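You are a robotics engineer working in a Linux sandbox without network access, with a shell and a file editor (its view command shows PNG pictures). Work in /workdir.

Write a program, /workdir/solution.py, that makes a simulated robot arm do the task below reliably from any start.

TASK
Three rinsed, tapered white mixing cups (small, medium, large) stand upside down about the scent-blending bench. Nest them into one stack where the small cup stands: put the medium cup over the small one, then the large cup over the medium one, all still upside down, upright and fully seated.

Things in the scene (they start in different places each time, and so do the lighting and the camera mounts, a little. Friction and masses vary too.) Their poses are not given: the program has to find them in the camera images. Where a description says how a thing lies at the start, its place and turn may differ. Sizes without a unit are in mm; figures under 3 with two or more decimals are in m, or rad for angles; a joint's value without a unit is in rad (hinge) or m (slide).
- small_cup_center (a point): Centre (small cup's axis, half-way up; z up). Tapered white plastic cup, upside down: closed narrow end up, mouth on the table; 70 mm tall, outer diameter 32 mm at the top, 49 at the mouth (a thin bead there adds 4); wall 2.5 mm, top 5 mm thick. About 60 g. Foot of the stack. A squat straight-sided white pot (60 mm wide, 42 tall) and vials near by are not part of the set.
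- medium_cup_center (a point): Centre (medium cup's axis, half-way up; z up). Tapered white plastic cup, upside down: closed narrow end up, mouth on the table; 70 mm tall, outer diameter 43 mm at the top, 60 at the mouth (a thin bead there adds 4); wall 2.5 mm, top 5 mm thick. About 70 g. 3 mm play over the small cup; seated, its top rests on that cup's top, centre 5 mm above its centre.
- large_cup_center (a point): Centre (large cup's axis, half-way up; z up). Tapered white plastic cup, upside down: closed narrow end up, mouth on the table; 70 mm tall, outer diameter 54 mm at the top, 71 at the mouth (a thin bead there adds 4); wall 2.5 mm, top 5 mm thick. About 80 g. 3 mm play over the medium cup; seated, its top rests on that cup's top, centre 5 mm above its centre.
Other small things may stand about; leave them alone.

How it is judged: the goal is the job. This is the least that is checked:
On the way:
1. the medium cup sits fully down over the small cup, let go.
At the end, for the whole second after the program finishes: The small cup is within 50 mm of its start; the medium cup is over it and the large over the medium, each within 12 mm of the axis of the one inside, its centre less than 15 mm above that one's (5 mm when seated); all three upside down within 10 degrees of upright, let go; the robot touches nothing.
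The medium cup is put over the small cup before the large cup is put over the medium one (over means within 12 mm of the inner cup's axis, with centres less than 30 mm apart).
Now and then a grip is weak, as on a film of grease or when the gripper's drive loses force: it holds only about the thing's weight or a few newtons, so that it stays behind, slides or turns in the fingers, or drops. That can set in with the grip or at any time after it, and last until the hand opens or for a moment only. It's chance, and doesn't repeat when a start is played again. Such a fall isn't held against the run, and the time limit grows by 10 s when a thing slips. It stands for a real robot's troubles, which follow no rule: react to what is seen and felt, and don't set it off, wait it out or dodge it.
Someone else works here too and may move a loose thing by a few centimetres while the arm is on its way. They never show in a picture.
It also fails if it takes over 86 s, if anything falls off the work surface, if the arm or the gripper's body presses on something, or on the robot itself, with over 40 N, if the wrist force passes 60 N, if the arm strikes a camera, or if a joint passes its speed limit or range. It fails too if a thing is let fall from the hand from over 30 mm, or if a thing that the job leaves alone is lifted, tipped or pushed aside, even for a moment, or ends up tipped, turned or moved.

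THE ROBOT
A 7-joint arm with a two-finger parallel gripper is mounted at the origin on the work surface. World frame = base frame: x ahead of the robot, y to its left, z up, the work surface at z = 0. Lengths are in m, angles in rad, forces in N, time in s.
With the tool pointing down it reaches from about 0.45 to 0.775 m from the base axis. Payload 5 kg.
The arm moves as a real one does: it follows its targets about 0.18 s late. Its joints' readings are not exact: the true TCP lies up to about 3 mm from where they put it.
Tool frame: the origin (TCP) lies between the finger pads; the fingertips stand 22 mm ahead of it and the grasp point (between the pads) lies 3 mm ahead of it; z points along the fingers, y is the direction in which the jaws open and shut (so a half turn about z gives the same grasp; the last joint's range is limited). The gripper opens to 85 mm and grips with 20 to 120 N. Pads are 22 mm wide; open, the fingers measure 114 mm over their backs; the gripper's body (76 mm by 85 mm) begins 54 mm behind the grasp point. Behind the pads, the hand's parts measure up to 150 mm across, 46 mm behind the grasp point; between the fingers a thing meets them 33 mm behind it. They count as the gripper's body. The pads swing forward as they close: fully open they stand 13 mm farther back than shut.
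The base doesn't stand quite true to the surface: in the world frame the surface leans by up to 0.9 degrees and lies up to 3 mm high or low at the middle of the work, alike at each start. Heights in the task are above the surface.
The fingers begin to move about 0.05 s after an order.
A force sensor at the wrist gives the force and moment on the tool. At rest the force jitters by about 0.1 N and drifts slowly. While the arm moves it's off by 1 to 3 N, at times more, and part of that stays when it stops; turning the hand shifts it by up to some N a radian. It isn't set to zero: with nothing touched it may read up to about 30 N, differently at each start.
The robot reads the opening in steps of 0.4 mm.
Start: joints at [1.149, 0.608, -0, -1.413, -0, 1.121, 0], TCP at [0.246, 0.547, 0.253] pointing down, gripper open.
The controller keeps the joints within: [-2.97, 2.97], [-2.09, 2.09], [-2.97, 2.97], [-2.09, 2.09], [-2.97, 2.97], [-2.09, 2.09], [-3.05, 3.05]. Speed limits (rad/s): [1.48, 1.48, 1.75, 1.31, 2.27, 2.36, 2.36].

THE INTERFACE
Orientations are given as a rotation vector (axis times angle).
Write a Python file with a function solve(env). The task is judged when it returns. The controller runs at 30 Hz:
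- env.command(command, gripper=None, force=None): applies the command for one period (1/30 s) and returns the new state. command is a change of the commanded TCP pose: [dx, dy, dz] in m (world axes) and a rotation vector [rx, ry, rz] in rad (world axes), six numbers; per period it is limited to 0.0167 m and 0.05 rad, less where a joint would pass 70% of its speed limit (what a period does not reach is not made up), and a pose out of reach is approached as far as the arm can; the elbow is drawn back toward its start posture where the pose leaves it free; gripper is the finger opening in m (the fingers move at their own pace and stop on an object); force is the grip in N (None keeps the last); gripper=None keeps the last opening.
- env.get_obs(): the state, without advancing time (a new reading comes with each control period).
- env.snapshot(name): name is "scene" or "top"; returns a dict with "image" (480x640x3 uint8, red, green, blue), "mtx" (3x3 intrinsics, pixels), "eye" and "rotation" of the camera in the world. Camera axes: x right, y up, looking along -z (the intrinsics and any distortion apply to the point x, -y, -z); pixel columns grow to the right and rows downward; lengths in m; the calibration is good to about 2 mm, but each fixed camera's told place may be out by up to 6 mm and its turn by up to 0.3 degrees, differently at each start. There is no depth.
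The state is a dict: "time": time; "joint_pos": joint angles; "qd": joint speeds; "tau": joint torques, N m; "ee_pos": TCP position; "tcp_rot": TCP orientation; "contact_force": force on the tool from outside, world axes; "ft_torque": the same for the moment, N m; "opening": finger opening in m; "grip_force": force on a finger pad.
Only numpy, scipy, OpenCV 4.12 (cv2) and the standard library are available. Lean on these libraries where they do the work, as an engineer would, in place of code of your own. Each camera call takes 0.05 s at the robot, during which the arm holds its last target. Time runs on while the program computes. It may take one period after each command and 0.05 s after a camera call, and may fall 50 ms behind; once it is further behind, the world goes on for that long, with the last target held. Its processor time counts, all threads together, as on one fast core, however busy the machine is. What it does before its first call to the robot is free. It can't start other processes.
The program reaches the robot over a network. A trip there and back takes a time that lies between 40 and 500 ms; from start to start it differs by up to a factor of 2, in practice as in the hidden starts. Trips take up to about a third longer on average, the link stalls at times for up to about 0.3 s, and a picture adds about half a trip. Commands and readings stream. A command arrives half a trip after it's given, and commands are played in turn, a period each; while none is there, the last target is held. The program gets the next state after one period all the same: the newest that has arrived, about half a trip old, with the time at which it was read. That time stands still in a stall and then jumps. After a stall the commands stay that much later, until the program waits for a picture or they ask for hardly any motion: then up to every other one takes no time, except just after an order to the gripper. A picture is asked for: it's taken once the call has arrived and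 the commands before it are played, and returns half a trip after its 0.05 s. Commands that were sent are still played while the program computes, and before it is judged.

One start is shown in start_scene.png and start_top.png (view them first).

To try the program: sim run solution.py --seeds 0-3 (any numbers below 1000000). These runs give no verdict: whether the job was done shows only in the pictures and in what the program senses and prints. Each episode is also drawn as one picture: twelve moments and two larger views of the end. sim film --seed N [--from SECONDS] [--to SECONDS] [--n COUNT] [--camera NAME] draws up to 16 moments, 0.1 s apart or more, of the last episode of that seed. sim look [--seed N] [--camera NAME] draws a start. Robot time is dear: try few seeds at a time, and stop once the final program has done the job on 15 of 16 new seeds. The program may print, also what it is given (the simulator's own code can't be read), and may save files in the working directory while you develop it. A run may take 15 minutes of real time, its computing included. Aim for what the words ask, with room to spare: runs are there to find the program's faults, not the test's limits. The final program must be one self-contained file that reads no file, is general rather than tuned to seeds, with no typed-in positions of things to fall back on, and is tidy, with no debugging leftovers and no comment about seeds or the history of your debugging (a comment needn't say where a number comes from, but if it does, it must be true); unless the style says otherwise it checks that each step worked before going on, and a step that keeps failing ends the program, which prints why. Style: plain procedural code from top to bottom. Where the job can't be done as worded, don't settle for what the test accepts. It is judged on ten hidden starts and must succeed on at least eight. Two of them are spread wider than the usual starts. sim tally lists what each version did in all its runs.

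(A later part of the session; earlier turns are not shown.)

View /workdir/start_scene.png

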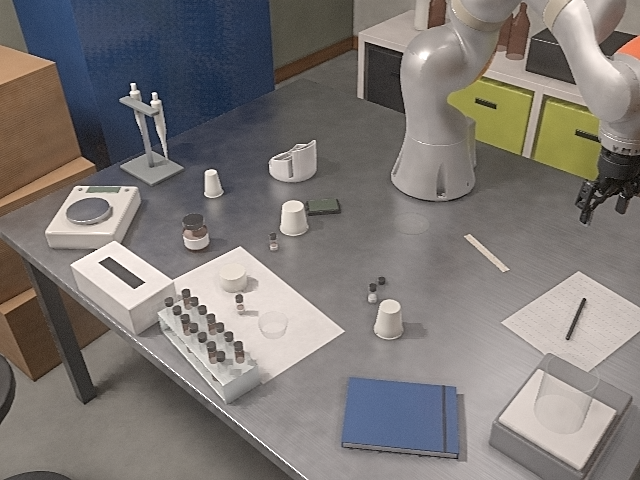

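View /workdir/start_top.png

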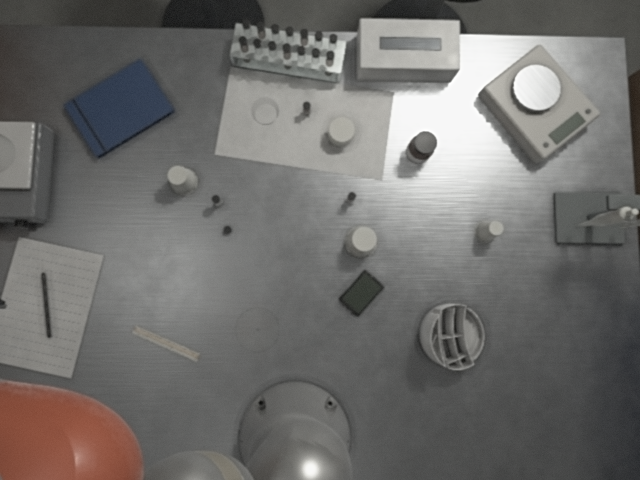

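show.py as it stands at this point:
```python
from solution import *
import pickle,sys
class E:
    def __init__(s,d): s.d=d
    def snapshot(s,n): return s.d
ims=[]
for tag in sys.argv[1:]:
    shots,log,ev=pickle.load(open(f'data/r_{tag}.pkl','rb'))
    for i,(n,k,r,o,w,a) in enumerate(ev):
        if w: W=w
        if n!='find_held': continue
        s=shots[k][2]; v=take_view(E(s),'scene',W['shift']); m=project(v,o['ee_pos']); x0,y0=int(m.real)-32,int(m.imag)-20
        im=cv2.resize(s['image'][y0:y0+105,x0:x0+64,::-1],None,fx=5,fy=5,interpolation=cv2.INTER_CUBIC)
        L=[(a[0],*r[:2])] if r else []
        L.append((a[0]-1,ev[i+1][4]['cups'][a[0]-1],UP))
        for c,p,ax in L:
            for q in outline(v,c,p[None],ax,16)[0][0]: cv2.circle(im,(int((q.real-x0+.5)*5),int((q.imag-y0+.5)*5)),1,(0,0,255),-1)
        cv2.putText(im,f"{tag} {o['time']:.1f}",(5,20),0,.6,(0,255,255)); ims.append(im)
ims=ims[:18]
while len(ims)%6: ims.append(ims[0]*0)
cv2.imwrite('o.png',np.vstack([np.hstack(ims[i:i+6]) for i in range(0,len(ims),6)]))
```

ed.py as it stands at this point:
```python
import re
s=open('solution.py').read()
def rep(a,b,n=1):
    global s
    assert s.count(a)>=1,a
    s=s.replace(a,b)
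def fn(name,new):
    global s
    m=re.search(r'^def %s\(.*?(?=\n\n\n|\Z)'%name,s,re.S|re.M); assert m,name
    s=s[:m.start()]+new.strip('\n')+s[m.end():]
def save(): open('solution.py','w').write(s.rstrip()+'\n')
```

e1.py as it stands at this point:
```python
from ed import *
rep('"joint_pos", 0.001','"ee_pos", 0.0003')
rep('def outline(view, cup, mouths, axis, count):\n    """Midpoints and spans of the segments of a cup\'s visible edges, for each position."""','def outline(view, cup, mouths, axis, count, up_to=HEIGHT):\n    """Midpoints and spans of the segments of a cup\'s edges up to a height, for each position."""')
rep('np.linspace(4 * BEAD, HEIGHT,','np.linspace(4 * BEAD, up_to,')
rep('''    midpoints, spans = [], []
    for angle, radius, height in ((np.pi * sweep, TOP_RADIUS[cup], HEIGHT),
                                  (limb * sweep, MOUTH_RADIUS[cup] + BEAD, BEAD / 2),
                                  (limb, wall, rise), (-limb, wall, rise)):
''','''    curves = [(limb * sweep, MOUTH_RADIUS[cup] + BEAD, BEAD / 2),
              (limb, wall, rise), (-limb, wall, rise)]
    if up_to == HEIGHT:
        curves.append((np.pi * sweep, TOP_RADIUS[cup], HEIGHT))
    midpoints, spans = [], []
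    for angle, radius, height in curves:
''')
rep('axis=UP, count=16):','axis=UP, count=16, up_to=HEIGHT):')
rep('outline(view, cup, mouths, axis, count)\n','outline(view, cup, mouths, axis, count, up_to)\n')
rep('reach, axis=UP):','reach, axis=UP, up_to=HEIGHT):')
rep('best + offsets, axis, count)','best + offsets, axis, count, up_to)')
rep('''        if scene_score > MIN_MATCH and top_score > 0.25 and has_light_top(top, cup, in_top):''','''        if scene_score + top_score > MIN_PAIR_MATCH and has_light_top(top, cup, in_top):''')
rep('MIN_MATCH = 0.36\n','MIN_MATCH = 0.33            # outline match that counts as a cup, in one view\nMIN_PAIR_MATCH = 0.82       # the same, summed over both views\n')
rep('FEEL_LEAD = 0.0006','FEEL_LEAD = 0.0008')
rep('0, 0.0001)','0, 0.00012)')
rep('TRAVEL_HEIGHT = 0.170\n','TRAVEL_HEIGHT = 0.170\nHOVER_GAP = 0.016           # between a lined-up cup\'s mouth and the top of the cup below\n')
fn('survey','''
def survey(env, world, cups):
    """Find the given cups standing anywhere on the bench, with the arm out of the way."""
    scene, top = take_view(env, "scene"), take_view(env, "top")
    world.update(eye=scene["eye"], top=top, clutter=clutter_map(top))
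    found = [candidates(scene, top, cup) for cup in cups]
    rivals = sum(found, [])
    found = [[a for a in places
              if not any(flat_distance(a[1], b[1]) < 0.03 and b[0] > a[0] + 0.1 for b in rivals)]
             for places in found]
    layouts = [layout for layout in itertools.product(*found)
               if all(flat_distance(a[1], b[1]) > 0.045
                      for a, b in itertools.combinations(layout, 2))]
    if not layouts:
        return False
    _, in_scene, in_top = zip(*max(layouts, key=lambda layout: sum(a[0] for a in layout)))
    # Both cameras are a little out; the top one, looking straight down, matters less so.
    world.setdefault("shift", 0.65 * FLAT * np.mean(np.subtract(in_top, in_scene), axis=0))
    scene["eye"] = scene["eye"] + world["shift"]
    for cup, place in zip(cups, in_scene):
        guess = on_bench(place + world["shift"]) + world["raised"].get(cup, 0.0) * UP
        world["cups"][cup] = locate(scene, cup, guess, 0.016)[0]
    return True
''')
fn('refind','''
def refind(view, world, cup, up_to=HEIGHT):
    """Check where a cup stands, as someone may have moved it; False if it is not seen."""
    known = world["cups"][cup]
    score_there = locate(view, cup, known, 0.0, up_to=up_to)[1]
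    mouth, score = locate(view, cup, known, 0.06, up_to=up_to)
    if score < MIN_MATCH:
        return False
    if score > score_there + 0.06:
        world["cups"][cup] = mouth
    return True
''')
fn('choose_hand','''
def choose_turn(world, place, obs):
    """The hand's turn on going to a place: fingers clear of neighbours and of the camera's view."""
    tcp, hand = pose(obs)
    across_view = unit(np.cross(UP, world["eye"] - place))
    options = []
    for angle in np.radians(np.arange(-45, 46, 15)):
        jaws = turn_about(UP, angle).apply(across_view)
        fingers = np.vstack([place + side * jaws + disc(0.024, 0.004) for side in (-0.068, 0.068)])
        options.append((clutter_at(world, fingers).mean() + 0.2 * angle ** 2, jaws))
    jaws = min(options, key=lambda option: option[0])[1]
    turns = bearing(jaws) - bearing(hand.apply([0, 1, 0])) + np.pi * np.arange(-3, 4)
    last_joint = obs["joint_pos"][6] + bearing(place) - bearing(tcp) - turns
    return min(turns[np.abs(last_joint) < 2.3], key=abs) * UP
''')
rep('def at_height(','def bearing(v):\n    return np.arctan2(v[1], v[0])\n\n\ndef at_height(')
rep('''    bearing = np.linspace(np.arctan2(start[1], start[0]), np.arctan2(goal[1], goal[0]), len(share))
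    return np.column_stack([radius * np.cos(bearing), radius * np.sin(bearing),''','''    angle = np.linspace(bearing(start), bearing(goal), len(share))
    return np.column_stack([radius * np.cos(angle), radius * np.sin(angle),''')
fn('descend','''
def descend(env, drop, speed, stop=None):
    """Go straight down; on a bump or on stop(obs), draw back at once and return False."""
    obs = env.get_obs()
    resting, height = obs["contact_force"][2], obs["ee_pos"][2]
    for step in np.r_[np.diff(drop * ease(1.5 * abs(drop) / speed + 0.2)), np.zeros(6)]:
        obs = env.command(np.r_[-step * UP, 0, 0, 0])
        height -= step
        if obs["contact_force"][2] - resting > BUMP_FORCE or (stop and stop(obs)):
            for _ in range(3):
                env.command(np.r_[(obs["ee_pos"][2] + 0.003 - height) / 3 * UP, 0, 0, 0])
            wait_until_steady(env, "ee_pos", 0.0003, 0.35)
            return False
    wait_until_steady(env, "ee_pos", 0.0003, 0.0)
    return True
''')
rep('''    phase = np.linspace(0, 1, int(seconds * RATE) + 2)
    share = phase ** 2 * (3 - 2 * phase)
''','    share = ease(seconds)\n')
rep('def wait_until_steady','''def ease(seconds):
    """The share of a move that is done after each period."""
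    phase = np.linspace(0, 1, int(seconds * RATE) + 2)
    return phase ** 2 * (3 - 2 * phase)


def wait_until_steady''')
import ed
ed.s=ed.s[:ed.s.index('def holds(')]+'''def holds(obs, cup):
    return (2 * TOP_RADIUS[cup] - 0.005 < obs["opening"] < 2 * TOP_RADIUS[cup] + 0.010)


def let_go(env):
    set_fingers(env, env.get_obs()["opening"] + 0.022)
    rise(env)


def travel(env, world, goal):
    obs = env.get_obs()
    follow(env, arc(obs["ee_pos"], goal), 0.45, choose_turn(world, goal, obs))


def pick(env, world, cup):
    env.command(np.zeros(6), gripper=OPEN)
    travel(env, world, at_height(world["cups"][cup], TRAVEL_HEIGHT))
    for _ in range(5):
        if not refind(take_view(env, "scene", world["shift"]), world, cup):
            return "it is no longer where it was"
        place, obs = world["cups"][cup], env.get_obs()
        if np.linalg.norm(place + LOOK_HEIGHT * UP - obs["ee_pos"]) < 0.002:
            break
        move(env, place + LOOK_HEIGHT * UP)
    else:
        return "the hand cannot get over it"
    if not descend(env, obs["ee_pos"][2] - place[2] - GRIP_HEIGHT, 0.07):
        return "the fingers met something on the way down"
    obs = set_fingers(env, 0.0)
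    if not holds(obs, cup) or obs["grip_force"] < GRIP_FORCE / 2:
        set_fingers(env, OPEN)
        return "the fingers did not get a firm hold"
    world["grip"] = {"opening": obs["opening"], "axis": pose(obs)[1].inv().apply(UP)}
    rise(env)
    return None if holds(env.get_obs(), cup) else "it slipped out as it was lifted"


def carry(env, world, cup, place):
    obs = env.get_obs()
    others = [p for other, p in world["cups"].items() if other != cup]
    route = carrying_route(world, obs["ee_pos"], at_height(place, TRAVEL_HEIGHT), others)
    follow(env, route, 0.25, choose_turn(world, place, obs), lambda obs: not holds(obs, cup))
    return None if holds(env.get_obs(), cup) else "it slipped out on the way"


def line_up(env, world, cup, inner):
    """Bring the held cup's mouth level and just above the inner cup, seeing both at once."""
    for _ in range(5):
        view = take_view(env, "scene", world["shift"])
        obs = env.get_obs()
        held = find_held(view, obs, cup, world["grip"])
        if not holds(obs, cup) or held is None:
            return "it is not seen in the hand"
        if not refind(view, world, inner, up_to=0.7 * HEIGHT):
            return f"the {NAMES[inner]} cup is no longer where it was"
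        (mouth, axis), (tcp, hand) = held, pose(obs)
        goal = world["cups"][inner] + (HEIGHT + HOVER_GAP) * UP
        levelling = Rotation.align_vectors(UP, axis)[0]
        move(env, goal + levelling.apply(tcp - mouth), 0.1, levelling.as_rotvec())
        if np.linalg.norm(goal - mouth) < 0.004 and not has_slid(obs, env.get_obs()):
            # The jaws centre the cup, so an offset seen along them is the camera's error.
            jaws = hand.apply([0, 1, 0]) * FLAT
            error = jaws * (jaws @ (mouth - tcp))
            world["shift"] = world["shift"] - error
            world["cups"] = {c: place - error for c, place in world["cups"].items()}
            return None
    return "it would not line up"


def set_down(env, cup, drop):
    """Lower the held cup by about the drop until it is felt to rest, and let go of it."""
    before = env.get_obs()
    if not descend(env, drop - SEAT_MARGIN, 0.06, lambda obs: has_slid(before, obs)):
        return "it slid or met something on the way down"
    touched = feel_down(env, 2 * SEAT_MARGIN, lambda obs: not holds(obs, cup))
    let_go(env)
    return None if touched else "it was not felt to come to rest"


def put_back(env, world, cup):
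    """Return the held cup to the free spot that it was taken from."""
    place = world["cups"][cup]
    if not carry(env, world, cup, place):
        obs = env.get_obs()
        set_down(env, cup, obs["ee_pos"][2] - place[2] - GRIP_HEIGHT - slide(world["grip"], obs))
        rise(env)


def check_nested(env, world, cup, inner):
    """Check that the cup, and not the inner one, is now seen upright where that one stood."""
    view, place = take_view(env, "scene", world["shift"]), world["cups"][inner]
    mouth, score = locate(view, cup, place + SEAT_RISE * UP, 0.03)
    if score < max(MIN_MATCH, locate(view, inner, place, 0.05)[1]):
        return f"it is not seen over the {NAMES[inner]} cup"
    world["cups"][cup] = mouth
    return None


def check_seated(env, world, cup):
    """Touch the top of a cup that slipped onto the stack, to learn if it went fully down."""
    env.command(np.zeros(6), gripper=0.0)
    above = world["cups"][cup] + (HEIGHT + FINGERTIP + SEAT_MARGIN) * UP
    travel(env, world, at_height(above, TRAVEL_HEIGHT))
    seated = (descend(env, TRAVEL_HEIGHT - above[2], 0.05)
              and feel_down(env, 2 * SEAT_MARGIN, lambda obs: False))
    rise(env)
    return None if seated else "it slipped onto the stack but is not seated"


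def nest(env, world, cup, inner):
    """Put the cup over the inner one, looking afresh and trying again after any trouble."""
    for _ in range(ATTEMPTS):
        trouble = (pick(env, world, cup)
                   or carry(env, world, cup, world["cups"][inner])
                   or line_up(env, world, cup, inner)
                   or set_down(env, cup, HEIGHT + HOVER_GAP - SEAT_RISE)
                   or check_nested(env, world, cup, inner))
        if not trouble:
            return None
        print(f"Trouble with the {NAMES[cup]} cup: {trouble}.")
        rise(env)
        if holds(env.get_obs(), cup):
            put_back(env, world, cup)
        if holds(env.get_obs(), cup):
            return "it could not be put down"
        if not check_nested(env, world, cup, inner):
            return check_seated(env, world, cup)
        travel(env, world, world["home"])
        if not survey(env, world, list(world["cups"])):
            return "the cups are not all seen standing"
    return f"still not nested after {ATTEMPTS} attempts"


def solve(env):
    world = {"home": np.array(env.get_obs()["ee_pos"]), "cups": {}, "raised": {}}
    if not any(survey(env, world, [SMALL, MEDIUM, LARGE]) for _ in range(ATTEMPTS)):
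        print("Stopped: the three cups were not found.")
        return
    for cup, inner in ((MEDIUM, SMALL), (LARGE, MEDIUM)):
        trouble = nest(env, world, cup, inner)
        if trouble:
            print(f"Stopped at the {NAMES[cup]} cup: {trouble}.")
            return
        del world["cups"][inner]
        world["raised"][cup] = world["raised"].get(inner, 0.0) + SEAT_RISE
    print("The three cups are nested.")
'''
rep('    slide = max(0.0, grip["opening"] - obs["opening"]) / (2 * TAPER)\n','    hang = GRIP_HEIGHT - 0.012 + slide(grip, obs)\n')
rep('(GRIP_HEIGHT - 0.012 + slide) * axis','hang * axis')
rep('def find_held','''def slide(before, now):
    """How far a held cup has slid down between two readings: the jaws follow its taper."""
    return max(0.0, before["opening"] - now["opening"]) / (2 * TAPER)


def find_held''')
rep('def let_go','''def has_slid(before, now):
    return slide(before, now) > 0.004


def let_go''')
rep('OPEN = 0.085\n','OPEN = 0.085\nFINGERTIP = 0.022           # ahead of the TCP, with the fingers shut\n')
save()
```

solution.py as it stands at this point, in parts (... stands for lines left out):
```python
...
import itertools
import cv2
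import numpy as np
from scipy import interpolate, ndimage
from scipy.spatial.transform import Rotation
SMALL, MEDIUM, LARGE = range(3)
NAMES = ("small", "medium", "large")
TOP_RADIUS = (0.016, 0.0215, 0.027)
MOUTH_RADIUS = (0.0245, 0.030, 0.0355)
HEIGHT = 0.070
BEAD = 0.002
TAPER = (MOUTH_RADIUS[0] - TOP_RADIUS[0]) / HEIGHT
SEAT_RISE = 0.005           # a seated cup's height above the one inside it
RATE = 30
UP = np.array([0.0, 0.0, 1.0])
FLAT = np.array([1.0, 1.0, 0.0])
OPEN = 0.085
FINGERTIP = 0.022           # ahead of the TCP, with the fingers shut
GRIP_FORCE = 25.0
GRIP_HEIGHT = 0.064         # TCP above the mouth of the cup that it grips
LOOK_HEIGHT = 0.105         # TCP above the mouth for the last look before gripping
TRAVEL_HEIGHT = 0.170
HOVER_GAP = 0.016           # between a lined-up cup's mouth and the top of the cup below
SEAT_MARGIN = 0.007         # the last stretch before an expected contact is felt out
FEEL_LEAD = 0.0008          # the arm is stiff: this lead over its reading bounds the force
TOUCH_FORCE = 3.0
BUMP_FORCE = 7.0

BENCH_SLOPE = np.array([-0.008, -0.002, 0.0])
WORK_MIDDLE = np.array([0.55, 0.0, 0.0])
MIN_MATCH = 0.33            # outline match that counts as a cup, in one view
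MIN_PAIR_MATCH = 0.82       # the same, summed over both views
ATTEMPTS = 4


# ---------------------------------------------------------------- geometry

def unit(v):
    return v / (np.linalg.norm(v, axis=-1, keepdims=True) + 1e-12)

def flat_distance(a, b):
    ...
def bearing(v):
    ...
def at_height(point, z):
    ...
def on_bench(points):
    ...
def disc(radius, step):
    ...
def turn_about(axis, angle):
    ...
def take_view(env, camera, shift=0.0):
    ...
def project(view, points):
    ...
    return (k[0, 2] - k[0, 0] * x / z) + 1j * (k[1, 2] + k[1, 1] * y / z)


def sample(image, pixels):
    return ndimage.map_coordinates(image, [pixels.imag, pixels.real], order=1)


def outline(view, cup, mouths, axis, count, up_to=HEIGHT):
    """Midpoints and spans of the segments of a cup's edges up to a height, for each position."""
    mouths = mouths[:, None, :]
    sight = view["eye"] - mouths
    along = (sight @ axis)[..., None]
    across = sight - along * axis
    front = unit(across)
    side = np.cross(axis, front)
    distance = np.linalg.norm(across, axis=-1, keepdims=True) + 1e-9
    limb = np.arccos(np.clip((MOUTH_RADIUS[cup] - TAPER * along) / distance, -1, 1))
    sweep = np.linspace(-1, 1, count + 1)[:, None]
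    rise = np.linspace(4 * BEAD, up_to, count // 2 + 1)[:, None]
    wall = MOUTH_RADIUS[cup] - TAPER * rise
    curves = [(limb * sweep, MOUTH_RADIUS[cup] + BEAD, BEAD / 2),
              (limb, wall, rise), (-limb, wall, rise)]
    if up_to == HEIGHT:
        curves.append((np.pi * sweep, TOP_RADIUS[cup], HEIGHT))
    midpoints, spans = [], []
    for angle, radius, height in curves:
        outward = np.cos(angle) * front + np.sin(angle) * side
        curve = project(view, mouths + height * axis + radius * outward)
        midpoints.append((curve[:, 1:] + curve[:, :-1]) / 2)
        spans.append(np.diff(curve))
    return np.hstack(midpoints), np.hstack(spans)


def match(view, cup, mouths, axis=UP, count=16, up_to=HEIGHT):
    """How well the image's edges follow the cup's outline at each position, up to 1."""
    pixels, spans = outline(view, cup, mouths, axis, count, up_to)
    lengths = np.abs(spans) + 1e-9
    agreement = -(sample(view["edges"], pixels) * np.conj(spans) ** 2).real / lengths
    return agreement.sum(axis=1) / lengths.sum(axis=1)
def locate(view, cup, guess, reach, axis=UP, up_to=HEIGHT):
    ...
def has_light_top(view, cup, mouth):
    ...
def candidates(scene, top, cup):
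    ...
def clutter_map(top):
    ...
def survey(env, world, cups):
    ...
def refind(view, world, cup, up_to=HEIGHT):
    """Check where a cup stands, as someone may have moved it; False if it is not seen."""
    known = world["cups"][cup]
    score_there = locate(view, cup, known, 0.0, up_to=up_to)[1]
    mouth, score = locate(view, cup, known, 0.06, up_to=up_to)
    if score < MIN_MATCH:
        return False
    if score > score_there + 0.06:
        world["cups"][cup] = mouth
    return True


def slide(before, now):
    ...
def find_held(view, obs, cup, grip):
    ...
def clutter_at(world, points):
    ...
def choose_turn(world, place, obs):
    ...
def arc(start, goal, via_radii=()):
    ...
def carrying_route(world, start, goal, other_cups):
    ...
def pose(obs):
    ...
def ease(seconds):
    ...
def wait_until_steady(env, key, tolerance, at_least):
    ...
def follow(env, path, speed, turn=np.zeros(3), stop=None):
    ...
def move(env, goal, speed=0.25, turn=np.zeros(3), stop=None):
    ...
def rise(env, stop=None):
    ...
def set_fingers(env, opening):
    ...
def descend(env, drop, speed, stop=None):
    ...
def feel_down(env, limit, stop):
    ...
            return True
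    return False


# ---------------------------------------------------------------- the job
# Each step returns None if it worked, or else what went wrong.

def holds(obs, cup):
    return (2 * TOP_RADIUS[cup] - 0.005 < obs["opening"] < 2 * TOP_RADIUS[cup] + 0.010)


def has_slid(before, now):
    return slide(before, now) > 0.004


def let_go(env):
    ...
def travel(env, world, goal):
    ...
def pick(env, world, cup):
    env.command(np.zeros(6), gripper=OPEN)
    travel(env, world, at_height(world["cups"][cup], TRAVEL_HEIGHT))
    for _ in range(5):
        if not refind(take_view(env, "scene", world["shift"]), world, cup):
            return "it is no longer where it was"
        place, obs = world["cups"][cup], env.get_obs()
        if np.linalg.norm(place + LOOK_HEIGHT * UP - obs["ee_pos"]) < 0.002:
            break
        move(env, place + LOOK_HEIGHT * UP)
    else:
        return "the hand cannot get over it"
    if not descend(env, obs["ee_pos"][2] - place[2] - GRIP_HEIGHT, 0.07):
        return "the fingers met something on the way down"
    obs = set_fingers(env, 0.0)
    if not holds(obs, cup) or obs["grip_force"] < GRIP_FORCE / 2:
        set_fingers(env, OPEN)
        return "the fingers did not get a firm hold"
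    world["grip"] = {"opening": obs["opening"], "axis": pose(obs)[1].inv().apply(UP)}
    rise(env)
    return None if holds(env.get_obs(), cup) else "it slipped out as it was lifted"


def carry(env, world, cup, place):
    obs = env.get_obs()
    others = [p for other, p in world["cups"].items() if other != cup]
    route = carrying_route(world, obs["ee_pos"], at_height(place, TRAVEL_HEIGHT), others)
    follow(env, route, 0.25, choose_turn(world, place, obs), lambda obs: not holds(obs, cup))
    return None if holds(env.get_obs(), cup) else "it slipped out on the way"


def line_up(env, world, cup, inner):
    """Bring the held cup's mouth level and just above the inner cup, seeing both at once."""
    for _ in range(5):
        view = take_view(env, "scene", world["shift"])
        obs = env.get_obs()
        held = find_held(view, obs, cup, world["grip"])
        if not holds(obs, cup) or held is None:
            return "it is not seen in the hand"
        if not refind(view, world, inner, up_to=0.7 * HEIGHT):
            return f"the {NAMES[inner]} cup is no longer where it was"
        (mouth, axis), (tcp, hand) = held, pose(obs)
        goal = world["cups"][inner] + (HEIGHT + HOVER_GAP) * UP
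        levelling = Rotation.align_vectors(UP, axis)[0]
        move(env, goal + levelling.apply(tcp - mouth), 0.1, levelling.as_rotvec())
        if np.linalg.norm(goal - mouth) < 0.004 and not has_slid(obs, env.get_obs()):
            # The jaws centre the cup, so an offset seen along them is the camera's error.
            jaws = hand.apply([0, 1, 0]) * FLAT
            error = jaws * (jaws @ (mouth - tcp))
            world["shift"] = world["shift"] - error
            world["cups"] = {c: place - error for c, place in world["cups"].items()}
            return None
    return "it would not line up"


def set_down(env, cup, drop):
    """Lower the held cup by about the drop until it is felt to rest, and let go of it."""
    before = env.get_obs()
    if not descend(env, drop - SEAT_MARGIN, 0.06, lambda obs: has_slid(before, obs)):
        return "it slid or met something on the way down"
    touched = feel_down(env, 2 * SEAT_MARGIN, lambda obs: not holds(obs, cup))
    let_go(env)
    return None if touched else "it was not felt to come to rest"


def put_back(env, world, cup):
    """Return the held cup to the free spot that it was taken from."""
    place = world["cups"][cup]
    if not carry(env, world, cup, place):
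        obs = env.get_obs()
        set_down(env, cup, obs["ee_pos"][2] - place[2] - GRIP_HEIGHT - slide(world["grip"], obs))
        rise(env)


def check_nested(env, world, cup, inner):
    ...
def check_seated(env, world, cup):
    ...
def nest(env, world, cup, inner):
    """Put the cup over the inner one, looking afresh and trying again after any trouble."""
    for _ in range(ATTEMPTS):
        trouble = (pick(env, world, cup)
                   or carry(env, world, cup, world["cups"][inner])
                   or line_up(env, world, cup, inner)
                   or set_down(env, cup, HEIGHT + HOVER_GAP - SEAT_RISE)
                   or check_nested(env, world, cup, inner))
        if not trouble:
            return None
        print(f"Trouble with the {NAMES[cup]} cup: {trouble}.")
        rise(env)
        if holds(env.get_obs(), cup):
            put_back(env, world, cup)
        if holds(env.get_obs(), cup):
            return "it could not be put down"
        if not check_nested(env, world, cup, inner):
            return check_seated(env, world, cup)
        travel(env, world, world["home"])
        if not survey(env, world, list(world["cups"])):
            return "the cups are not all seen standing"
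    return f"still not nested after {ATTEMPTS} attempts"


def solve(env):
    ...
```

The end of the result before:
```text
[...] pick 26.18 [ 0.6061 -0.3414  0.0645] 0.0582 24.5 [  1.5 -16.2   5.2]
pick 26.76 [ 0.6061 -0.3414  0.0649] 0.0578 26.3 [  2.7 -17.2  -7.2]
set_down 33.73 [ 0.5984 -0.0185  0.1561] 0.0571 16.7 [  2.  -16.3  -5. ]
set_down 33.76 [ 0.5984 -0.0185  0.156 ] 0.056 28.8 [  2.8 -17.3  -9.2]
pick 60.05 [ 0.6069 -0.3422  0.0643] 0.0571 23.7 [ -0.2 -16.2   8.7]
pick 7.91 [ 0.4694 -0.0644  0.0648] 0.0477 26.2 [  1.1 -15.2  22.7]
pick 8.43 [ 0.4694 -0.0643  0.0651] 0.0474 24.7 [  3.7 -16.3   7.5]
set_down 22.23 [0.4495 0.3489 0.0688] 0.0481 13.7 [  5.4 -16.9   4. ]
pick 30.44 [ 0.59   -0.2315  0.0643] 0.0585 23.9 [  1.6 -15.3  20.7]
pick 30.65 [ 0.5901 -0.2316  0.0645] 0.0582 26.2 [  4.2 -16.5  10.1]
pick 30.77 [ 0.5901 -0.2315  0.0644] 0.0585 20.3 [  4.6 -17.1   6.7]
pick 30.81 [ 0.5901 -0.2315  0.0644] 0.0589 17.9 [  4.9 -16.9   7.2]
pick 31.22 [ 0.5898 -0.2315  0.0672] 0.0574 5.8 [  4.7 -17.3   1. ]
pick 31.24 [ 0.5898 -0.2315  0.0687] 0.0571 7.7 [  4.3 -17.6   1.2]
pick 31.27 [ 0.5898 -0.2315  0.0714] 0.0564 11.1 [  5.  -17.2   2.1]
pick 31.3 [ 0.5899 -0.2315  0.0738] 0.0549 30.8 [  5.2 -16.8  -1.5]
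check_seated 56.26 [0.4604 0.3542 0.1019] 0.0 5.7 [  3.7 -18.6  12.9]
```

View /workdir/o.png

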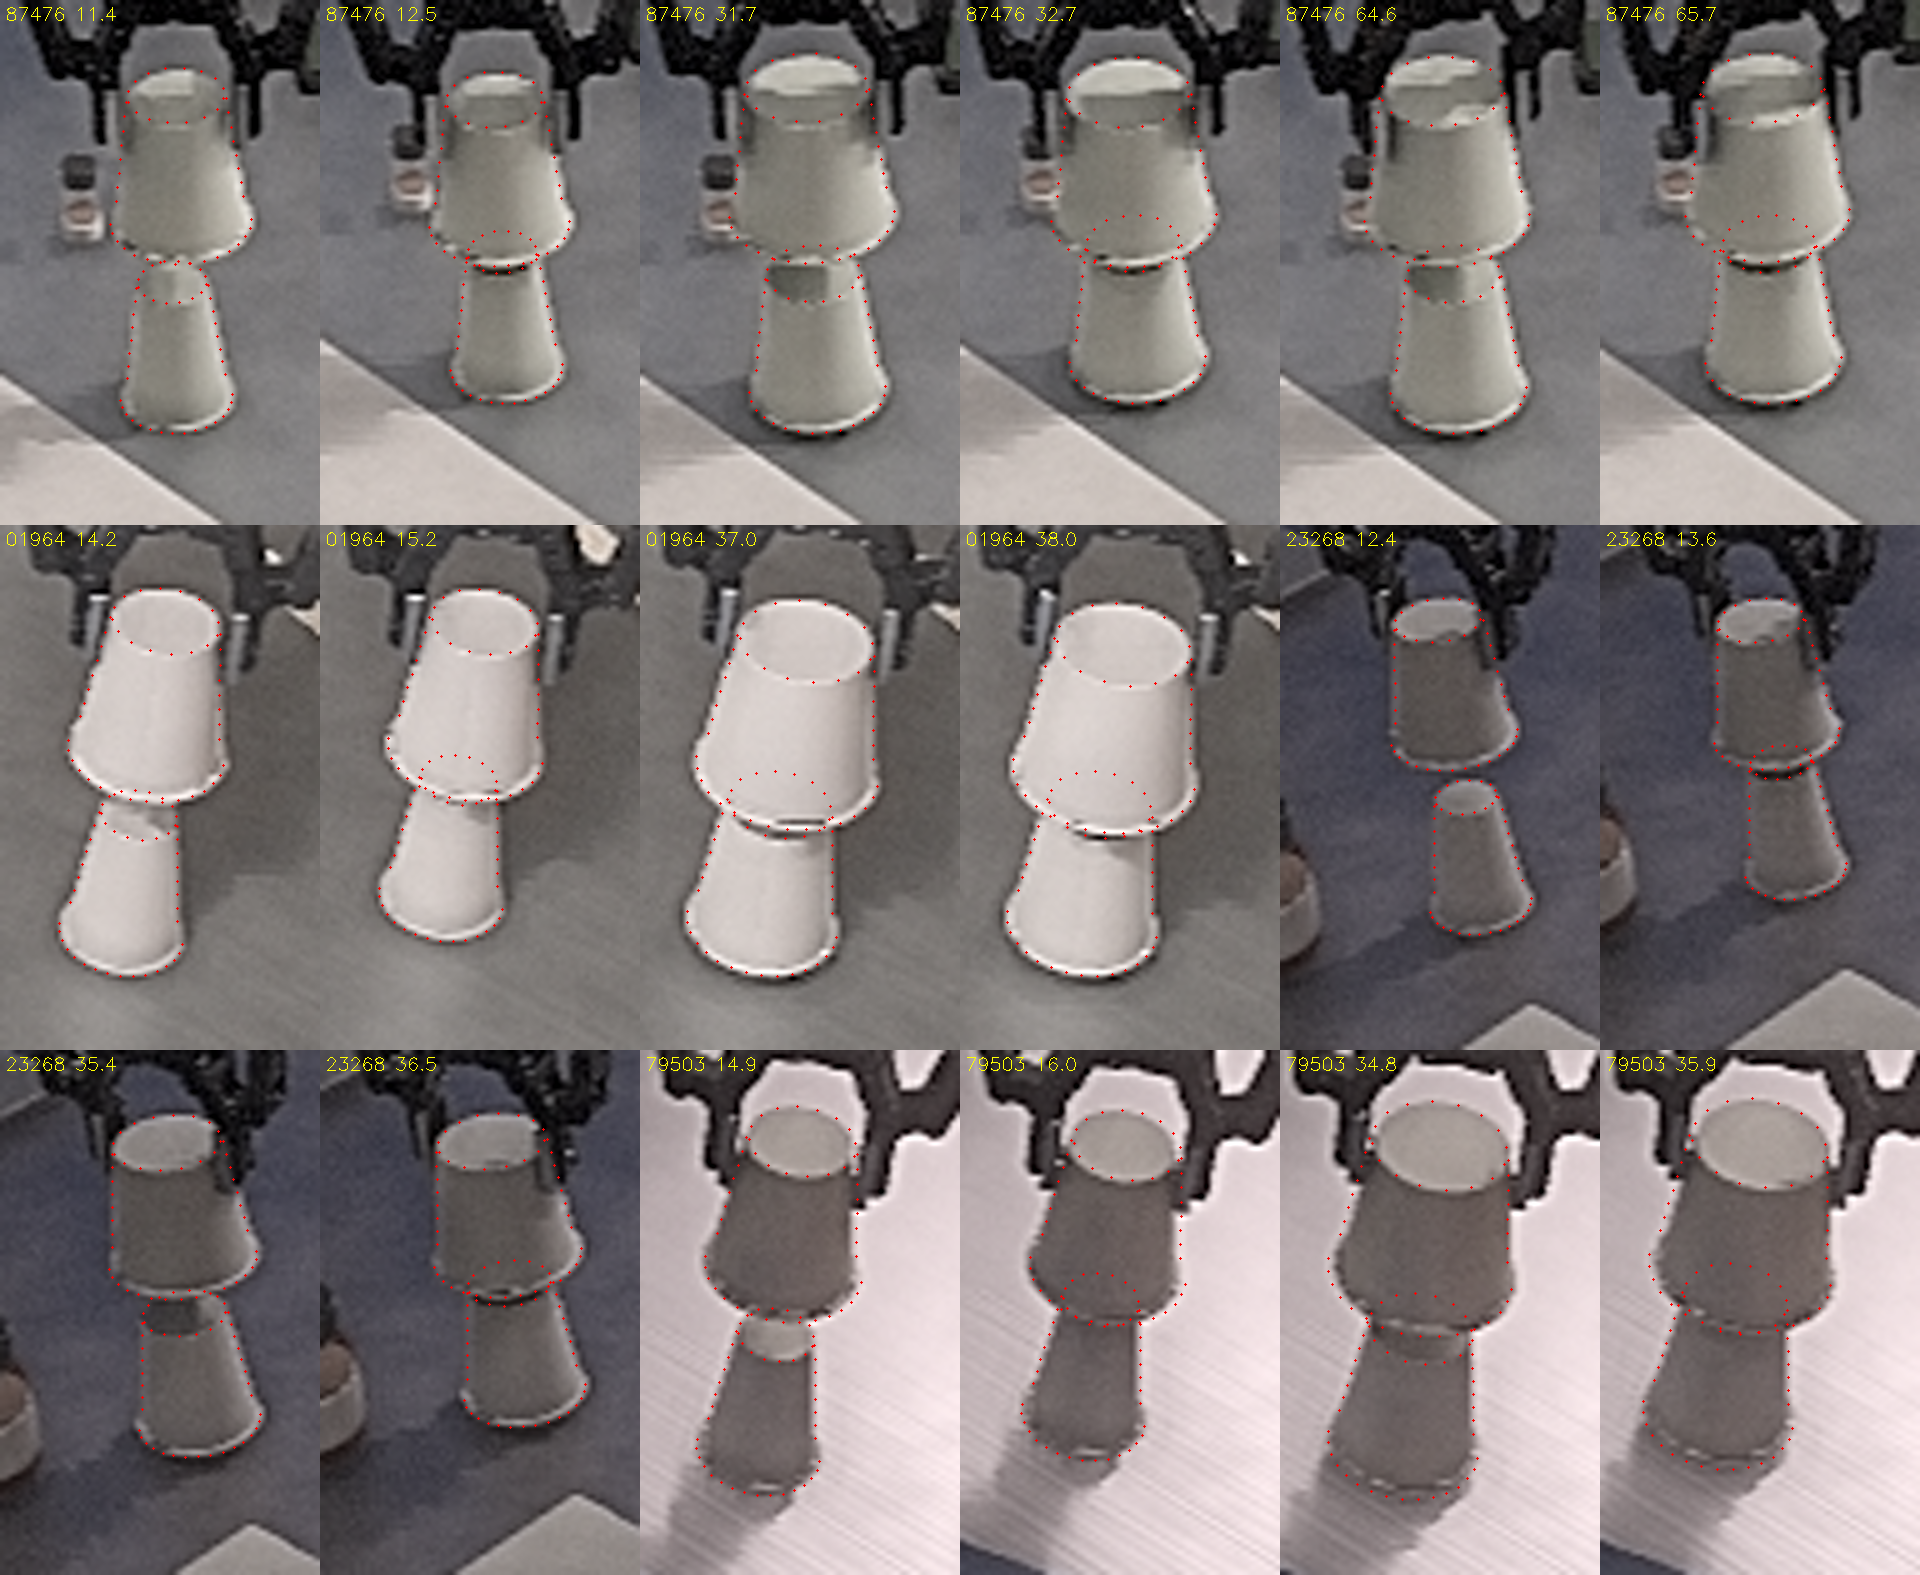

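```bash
cd /workdir; cat data/r_09432.txt | sed 's/array//g'; python3 show.py 09432 63683
```

View /workdir/o.png

```text
1.4 survey -> True tcp[0.2456 0.5474 0.2533] op 0.0854 ({0: ([ 0.3782, -0.361 ,  0.0021]), 1: ([0.4238, 0.3442, 0.0003]), 2: ([0.5286, 0.0354, 0.0001])}, ([-0.0014,  0.0042,  0.    ]))
3.5 refind -> True tcp[0.4238 0.3443 0.17  ] op 0.0851 (1, ([0.4238, 0.3442, 0.0003]), ([0.7739]))
5.3 refind -> True tcp[0.4238 0.3442 0.1053] op 0.0851 (1, ([0.4238, 0.3442, 0.0003]), ([0.7609]))
7.4 set_fingers ->  tcp[0.424  0.3443 0.0646] op 0.0474 24.2
8.8 pick -> None tcp[0.4238 0.3442 0.1697] op 0.0470 
15.1 carry -> None tcp[ 0.3783 -0.3609  0.1701] op 0.0470 
15.5 find_held -> (([ 0.3746, -0.3609,  0.1046]), ([0.0002, 0.0002, 1.    ])) tcp[ 0.3782 -0.3609  0.1701] op 0.0470 
15.5 refind -> True tcp[ 0.3782 -0.3609  0.1701] op 0.0470 (0, ([ 0.3882, -0.351 ,  0.0021]), ([0.3589]))
16.7 find_held -> (([ 0.3878, -0.3502,  0.0881]), ([ 0., -0.,  1.])) tcp[ 0.3918 -0.351   0.1536] op 0.0470 
16.7 refind -> True tcp[ 0.3918 -0.351   0.1536] op 0.0470 (0, ([ 0.3882, -0.351 ,  0.0021]), ([0.4429]))
17.4 line_up -> None tcp[ 0.3922 -0.3517  0.1536] op 0.0470 
23.2 feel_down -> True tcp[ 0.3922 -0.3518  0.0725] op 0.0470 FELT 7.1
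23.9 set_fingers ->  tcp[ 0.3922 -0.3518  0.0726] op 0.0689 0.0
25.3 set_down -> None tcp[ 0.3922 -0.3518  0.1699] op 0.0689 
25.5 check_nested -> None tcp[ 0.3922 -0.3518  0.17  ] op 0.0689 ({0: ([ 0.391 , -0.3532,  0.0021]), 1: ([ 0.391 , -0.3552,  0.0071]), 2: ([0.5314, 0.0332, 0.0001])}, ([0.0014, 0.002 , 0.    ]))
27.9 refind -> True tcp[0.5314 0.0332 0.17  ] op 0.0851 (2, ([0.5314, 0.0332, 0.0001]), ([0.7247]))
29.4 refind -> True tcp[0.5314 0.0332 0.1051] op 0.0851 (2, ([0.5314, 0.0332, 0.0001]), ([0.7286]))
31.6 set_fingers ->  tcp[0.5316 0.0332 0.0644] op 0.0574 24.0
33.0 pick -> None tcp[0.5314 0.0332 0.1696] op 0.0571 
36.4 carry -> None tcp[ 0.3911 -0.3552  0.1701] op 0.0571 
36.7 find_held -> (([ 0.3894, -0.3588,  0.1046]), ([0.0004, 0.    , 1.    ])) tcp[ 0.391  -0.3552  0.1701] op 0.0571 
36.7 refind -> True tcp[ 0.391  -0.3552  0.1701] op 0.0571 (1, ([ 0.391 , -0.3552,  0.0071]), ([0.56]))
37.8 find_held -> (([ 0.3902, -0.3552,  0.0931]), ([ 0., -0.,  1.])) tcp[ 0.3926 -0.3516  0.1586] op 0.0571 
37.8 refind -> True tcp[ 0.3926 -0.3516  0.1586] op 0.0571 (1, ([ 0.4034, -0.3416,  0.0071]), ([0.4325]))
38.9 find_held -> (([ 0.4038, -0.3421,  0.0931]), ([0., 0., 1.])) tcp[ 0.4058 -0.3381  0.1586] op 0.0571 
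38.9 refind -> True tcp[ 0.4058 -0.3381  0.1586] op 0.0571 (1, ([ 0.4034, -0.3416,  0.0071]), ([0.3221]))
39.6 line_up -> None tcp[ 0.4054 -0.3376  0.1586] op 0.0571 
44.4 feel_down -> True tcp[ 0.4055 -0.3377  0.0799] op 0.0571 FELT 4.8
45.1 set_fingers ->  tcp[ 0.4054 -0.3376  0.0799] op 0.0790 0.0
46.4 set_down -> None tcp[ 0.4055 -0.3376  0.1699] op 0.0790 
46.6 check_nested -> None tcp[ 0.4054 -0.3376  0.17  ] op 0.0790 ({1: ([ 0.4027, -0.341 ,  0.0071]), 2: ([ 0.4023, -0.3418,  0.0121])}, ([0.0007, 0.0026, 0.    ]))
```

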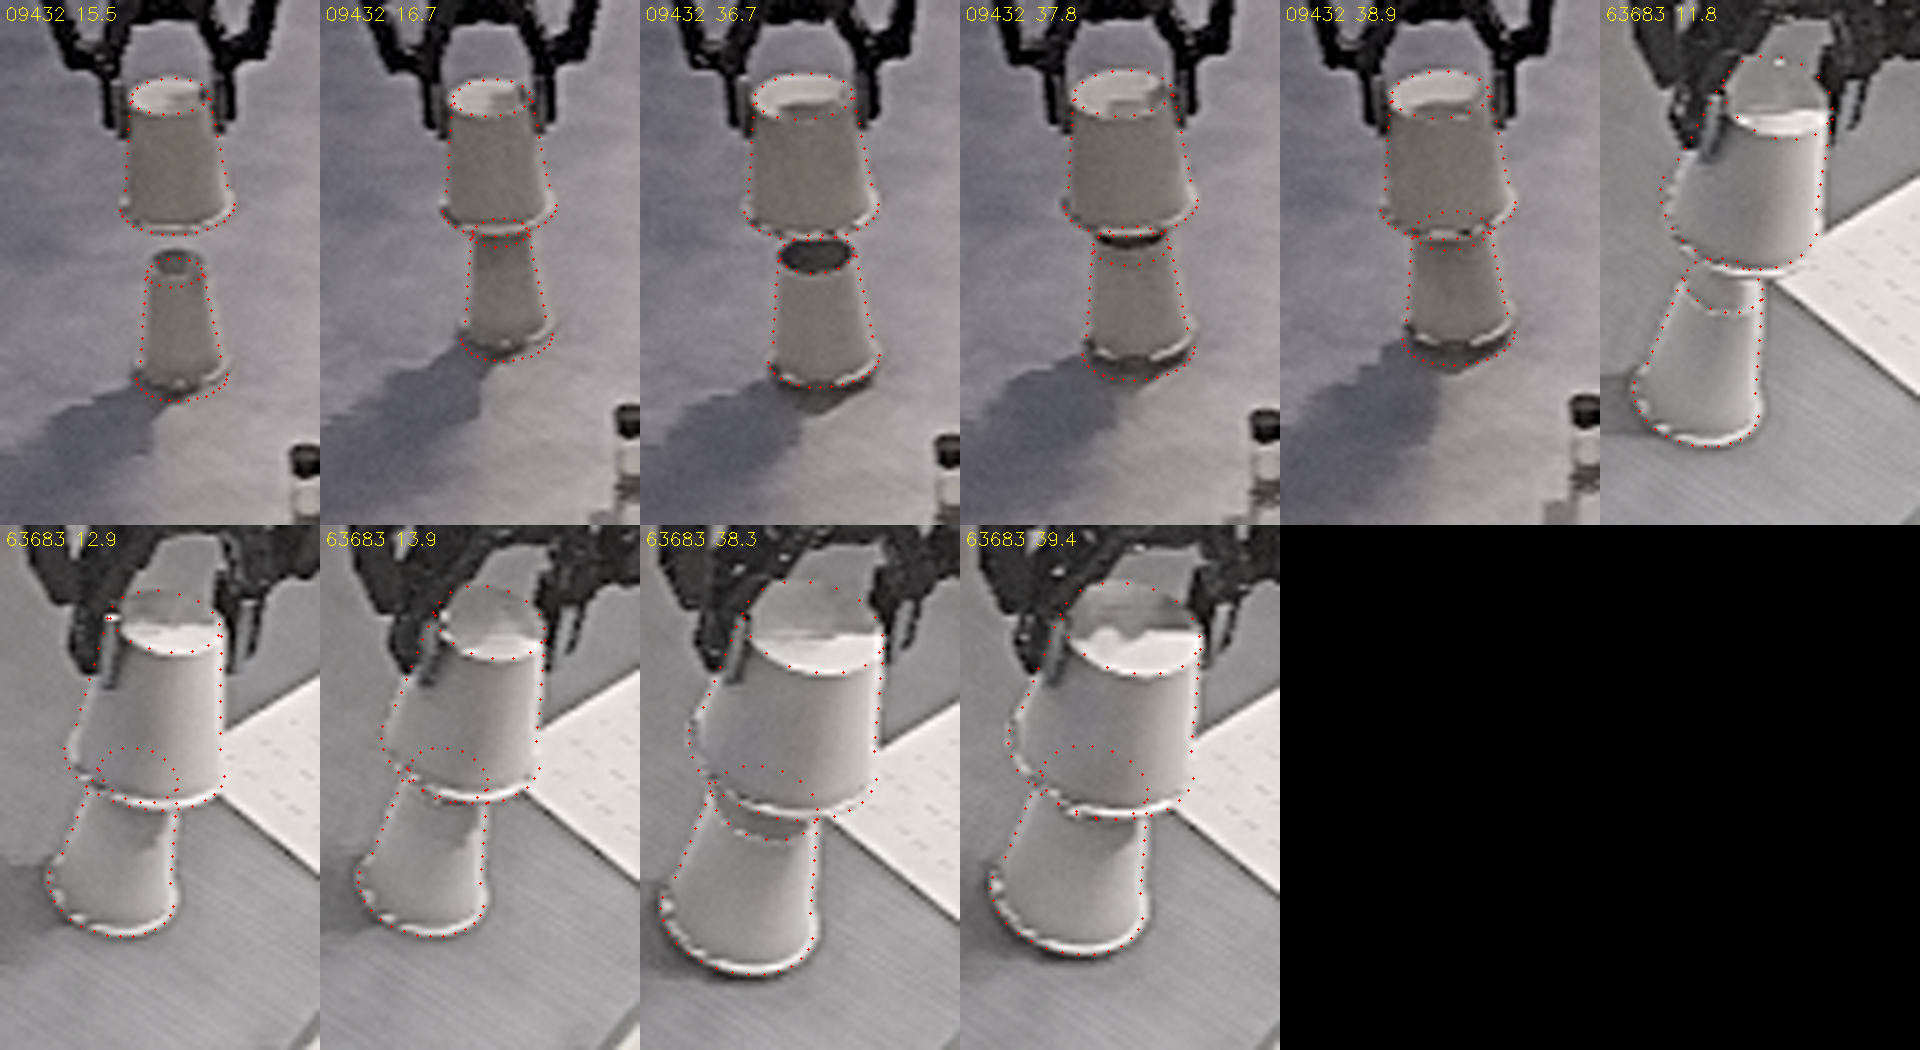

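```bash
cd /workdir; cat > e2.py <<'E'
from ed import *
rep(', up_to=HEIGHT','');rep(', up_to=up_to','');rep('4 * BEAD, up_to,','4 * BEAD, HEIGHT,');rep(', up_to)',')')
rep("edges up to a height,","visible edges,")
rep('''    curves = [(limb * sweep''','''    curves = [(np.pi * sweep, TOP_RADIUS[cup], HEIGHT),
              (limb * sweep''')
rep('''    if up_to == HEIGHT:
        curves.append((np.pi * sweep, TOP_RADIUS[cup], HEIGHT))
''','')
rep('HOVER_GAP = 0.016','HOVER_GAP = 0.038')
rep('LOOK_HEIGHT = ','GRIP_OPENING = {MEDIUM: 0.0466, LARGE: 0.0571}   # least reading on a cup gripped that deep\nLOOK_HEIGHT = ')
rep('-0.008, -0.002','-0.008, -0.003')
fn('slide','''
def slide(obs, cup):
    """How far the held cup has slid down in the jaws, which follow its taper."""
    return max(0.0, GRIP_OPENING[cup] - obs["opening"]) / (2 * TAPER)
''')
fn('find_held','''
def find_held(view, obs, cup, axis_in_hand):
    """Position and axis of the cup in the hand, which may have slid or swung; or None."""
    tcp, hand = pose(obs)
    pivot = tcp + hand.apply([0, 0, FINGERTIP / 2])
    hang = GRIP_HEIGHT - FINGERTIP / 2 + slide(obs, cup)
    fits = []
    for swing in np.radians(np.arange(-24, 25, 4)):
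        axis = (hand * Rotation.from_euler("y", swing)).apply(axis_in_hand)
        mouth, score = locate(view, cup, pivot - hang * axis, 0.018, axis)
        fits.append((score - 0.07 * (swing != 0), mouth, axis))
    score, mouth, axis = max(fits, key=lambda fit: fit[0])
    return (mouth, axis) if score > 0.25 else None


def blank_out(view, cup, mouth, axis):
    """Remove a cup's edges from the view, so that they are not taken for another's."""
    pixels = outline(view, cup, mouth[None], axis, 32)[0][0]
    hull = cv2.convexHull(np.column_stack([pixels.real, pixels.imag]).round().astype(np.int32))
    mask = cv2.fillConvexPoly(np.zeros(view["edges"].shape, np.uint8), hull, 1)
    view["edges"][cv2.dilate(mask, np.ones((3, 3))) > 0] = 0
''')
fn('has_slid','''
def has_slid(before, now, cup):
    return slide(now, cup) - slide(before, cup) > 0.0025
''')
fn('holds','''
def holds(obs, cup):
    return -0.005 < obs["opening"] - 2 * TOP_RADIUS[cup] < 0.010
''')
rep('world["grip"] = {"opening": obs["opening"], "axis": pose(obs)[1].inv().apply(UP)}','world["axis_in_hand"] = pose(obs)[1].inv().apply(UP)')
fn('line_up','''
def line_up(env, world, cup, inner):
    """Bring the held cup upright over the inner one, high enough for both to be seen."""
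    for _ in range(5):
        view = take_view(env, "scene", world["shift"])
        obs = env.get_obs()
        held = holds(obs, cup) and find_held(view, obs, cup, world["axis_in_hand"])
        if not held:
            return "it is not seen in the hand"
        (mouth, axis), (tcp, hand) = held, pose(obs)
        blank_out(view, cup, mouth, axis)
        if not refind(view, world, inner):
            return f"the {NAMES[inner]} cup is no longer where it was"
        goal = world["cups"][inner] + (HEIGHT + HOVER_GAP) * UP
        levelling = Rotation.align_vectors(UP, axis)[0]
        move(env, goal + levelling.apply(tcp - mouth), 0.1, levelling.as_rotvec())
        if (flat_distance(goal, mouth) < 0.005 and levelling.magnitude() < 0.05
                and not has_slid(obs, env.get_obs(), cup)):
            # The jaws centre the cup, so an offset seen along them is the camera's error.
            jaws = hand.apply([0, 1, 0]) * FLAT
            error = jaws * (jaws @ (mouth - tcp))
            world["shift"] = world["shift"] - error
            world["cups"] = {c: place - error for c, place in world["cups"].items()}
            return None
    return "it would not line up"
''')
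rep('has_slid(before, obs)','has_slid(before, obs, cup)')
rep('touched = feel_down(env, 2 * SEAT_MARGIN','touched = feel_down(env, 2.5 * SEAT_MARGIN')
rep('slide(world["grip"], obs)','slide(obs, cup)')
rep('def put_back','''def put_over(env, world, cup, inner):
    """Line the held cup up and seat it, once more if that fails while it is still held."""
    for _ in range(2):
        trouble = (line_up(env, world, cup, inner)
                   or set_down(env, cup, HEIGHT + HOVER_GAP - SEAT_RISE))
        if not trouble or not holds(env.get_obs(), cup):
            break
        print(f"Trouble with the {NAMES[cup]} cup, still in hand: {trouble}.")
        rise(env)
    return trouble


def put_back''')
rep('''                   or line_up(env, world, cup, inner)
                   or set_down(env, cup, HEIGHT + HOVER_GAP - SEAT_RISE)
                   or check''','''                   or put_over(env, world, cup, inner)
                   or check''')
rep('''        travel(env, world, world["home"])
''','''        view = take_view(env, "scene", world["shift"])
        if locate(view, cup, world["cups"][cup], 0.02)[1] > CLEAR_MATCH:
            continue
        travel(env, world, world["home"])
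''')
rep('MIN_PAIR_MATCH = 0.82       # the same, summed over both views\n','MIN_PAIR_MATCH = 0.82       # the same, summed over both views\nCLEAR_MATCH = 0.55          # beyond doubt in one view\n')
save()
E
python3 e2.py; cat > t5.py <<'E'
from solution import *
import pickle,glob
class E:
    def __init__(s,d): s.d=d
    def snapshot(s,n): return s.d
for f in sorted(glob.glob('data/r_*.pkl')):
    shots,log,ev=pickle.load(open(f,'rb'))
    for n,k,r,o,w,a in ev:
        if w: W=w
        if n!='find_held' or o['ee_pos'][2]<.165 or not r: continue
        v=take_view(E(shots[k][2]),'scene',W['shift']); h=match(v,a[0],r[0][None],r[1])[0]
        d=disc(.018,.001); hs=match(v,a[0],r[0]+d,r[1])[np.linalg.norm(d,axis=1)>.005].max()
        blank_out(v,a[0],*r); c=a[0]-1;p=W['cups'][c]
        d=disc(.06,.001); s=match(v,c,p+d); far=np.linalg.norm(d,axis=1)>.005
        print(f,a,'target there %.2f far %.2f'%(locate(v,c,p,0)[1],s[far].max()),(d[s.argmax()]*1e3).round(),'held %.2f far %.2f'%(h,hs))
E
python3 t5.py
cat > drop.txt <<'E'
def HOOK(E,g):
    k=int(E.shots[0][2]['eye'][0]*1e7)
    n=sum(e[0]=='pick' for e in E.ev)
    if E.phase=='carry' and n==1+k%2 and E.e.get_obs()['time']-E.t0>1.0+.3*(k%5):
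        E.c=getattr(E,'c',0)+1
        if E.c==1: return E.e.get_obs()['opening']+.006
        if E.c==9: return 0.
    return g
E
cat solution.py trace.txt drop.txt > devdrop.py; sim run devdrop.py --seeds 5,8,9,11
```

```text
data/r_01964.pkl [1] target there 0.60 far 0.48 [0. 0. 0.] held 0.72 far 0.54
data/r_01964.pkl [2] target there 0.51 far 0.42 [2. 1. 0.] held 0.71 far 0.54
data/r_01964.pkl [2] target there 0.47 far 0.43 [2. 1. 0.] held 0.69 far 0.54
data/r_09432.pkl [1] target there 0.42 far 0.41 [1. 1. 0.] held 0.48 far 0.47
data/r_09432.pkl [2] target there 0.48 far 0.40 [0. 0. 0.] held 0.46 far 0.41
data/r_23268.pkl [1] target there 0.65 far 0.54 [0. 1. 0.] held 0.66 far 0.55
data/r_23268.pkl [2] target there 0.51 far 0.39 [0. 0. 0.] held 0.63 far 0.51
data/r_47596.pkl [1] target there 0.76 far 0.66 [0. 1. 0.] held 0.76 far 0.68
data/r_47596.pkl [2] target there 0.62 far 0.58 [1. 2. 0.] held 0.76 far 0.65
data/r_55217.pkl [1] target there 0.60 far 0.53 [-1.  0.  0.] held 0.63 far 0.50
data/r_55217.pkl [2] target there 0.61 far 0.54 [0. 1. 0.] held 0.65 far 0.59
data/r_63683.pkl [1] target there 0.41 far 0.34 [0. 0. 0.] held 0.44 far 0.31
data/r_63683.pkl [2] target there 0.49 far 0.36 [-1.  0.  0.] held 0.47 far 0.33
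data/r_79503.pkl [1] target there 0.58 far 0.51 [1. 0. 0.] held 0.59 far 0.50
data/r_79503.pkl [2] target there 0.42 far 0.49 [11.  6.  0.] held 0.59 far 0.52
data/r_87476.pkl [1] target there 0.44 far 0.37 [1. 1. 0.] held 0.51 far 0.38
data/r_87476.pkl [2] target there 0.51 far 0.41 [0. 0. 0.] held 0.47 far 0.38
data/r_87476.pkl [2] target there 0.49 far 0.40 [0. 0. 0.] held 0.48 far 0.47
seed 5: ran (46.64 s, 1.53 s of it while the program computed)
  peaks (forces smoothed over 0.04 s; joint_speed as a share of its limit): {'wrist_N': 13.84, 'joint_speed': 0.49}
  printed:
    Trouble with the large cup: it is not seen in the hand.
    The three cups are nested.
    tag 25473 [' 7.1', ' 6.8']
seed 8: ran (17.14 s, 2.04 s of it while the program computed)
  peaks (forces smoothed over 0.04 s; joint_speed as a share of its limit): {'wrist_N': 9.67, 'joint_speed': 0.38}; upsets: ['medium_cup was moved 16 mm at 2.7 s']
  printed:
    Trouble with the medium cup: it slipped out on the way.
    Stopped at the medium cup: the cups are not all seen standing.
    tag 92480 []
seed 9: ran (17.75 s, 1.95 s of it while the program computed)
  peaks (forces smoothed over 0.04 s; joint_speed as a share of its limit): {'wrist_N': 11.93, 'joint_speed': 0.59}; upsets: ['medium_cup was moved 22 mm at 3.6 s']
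  printed:
    Trouble with the medium cup: it slipped out on the way.
    Stopped at the medium cup: the cups are not all seen standing.
    tag 36186 []
seed 11: ran (18.03 s, 2.03 s of it while the program computed)
  peaks (forces smoothed over 0.04 s; joint_speed as a share of its limit): {'wrist_N': 11.0, 'joint_speed': 0.44}
  printed:
    Trouble with the medium cup: it slipped out on the way.
    Stopped at the medium cup: the cups are not all seen standing.
    tag 09432 []
seed 5 drawn, picture: /workdir/pics/film_28_5.png
seed 8 drawn, picture: /workdir/pics/film_28_8.png
seed 9 drawn, picture: /workdir/pics/film_28_9.png
seed 11 drawn, picture: /workdir/pics/film_28_11.png
4 run
```

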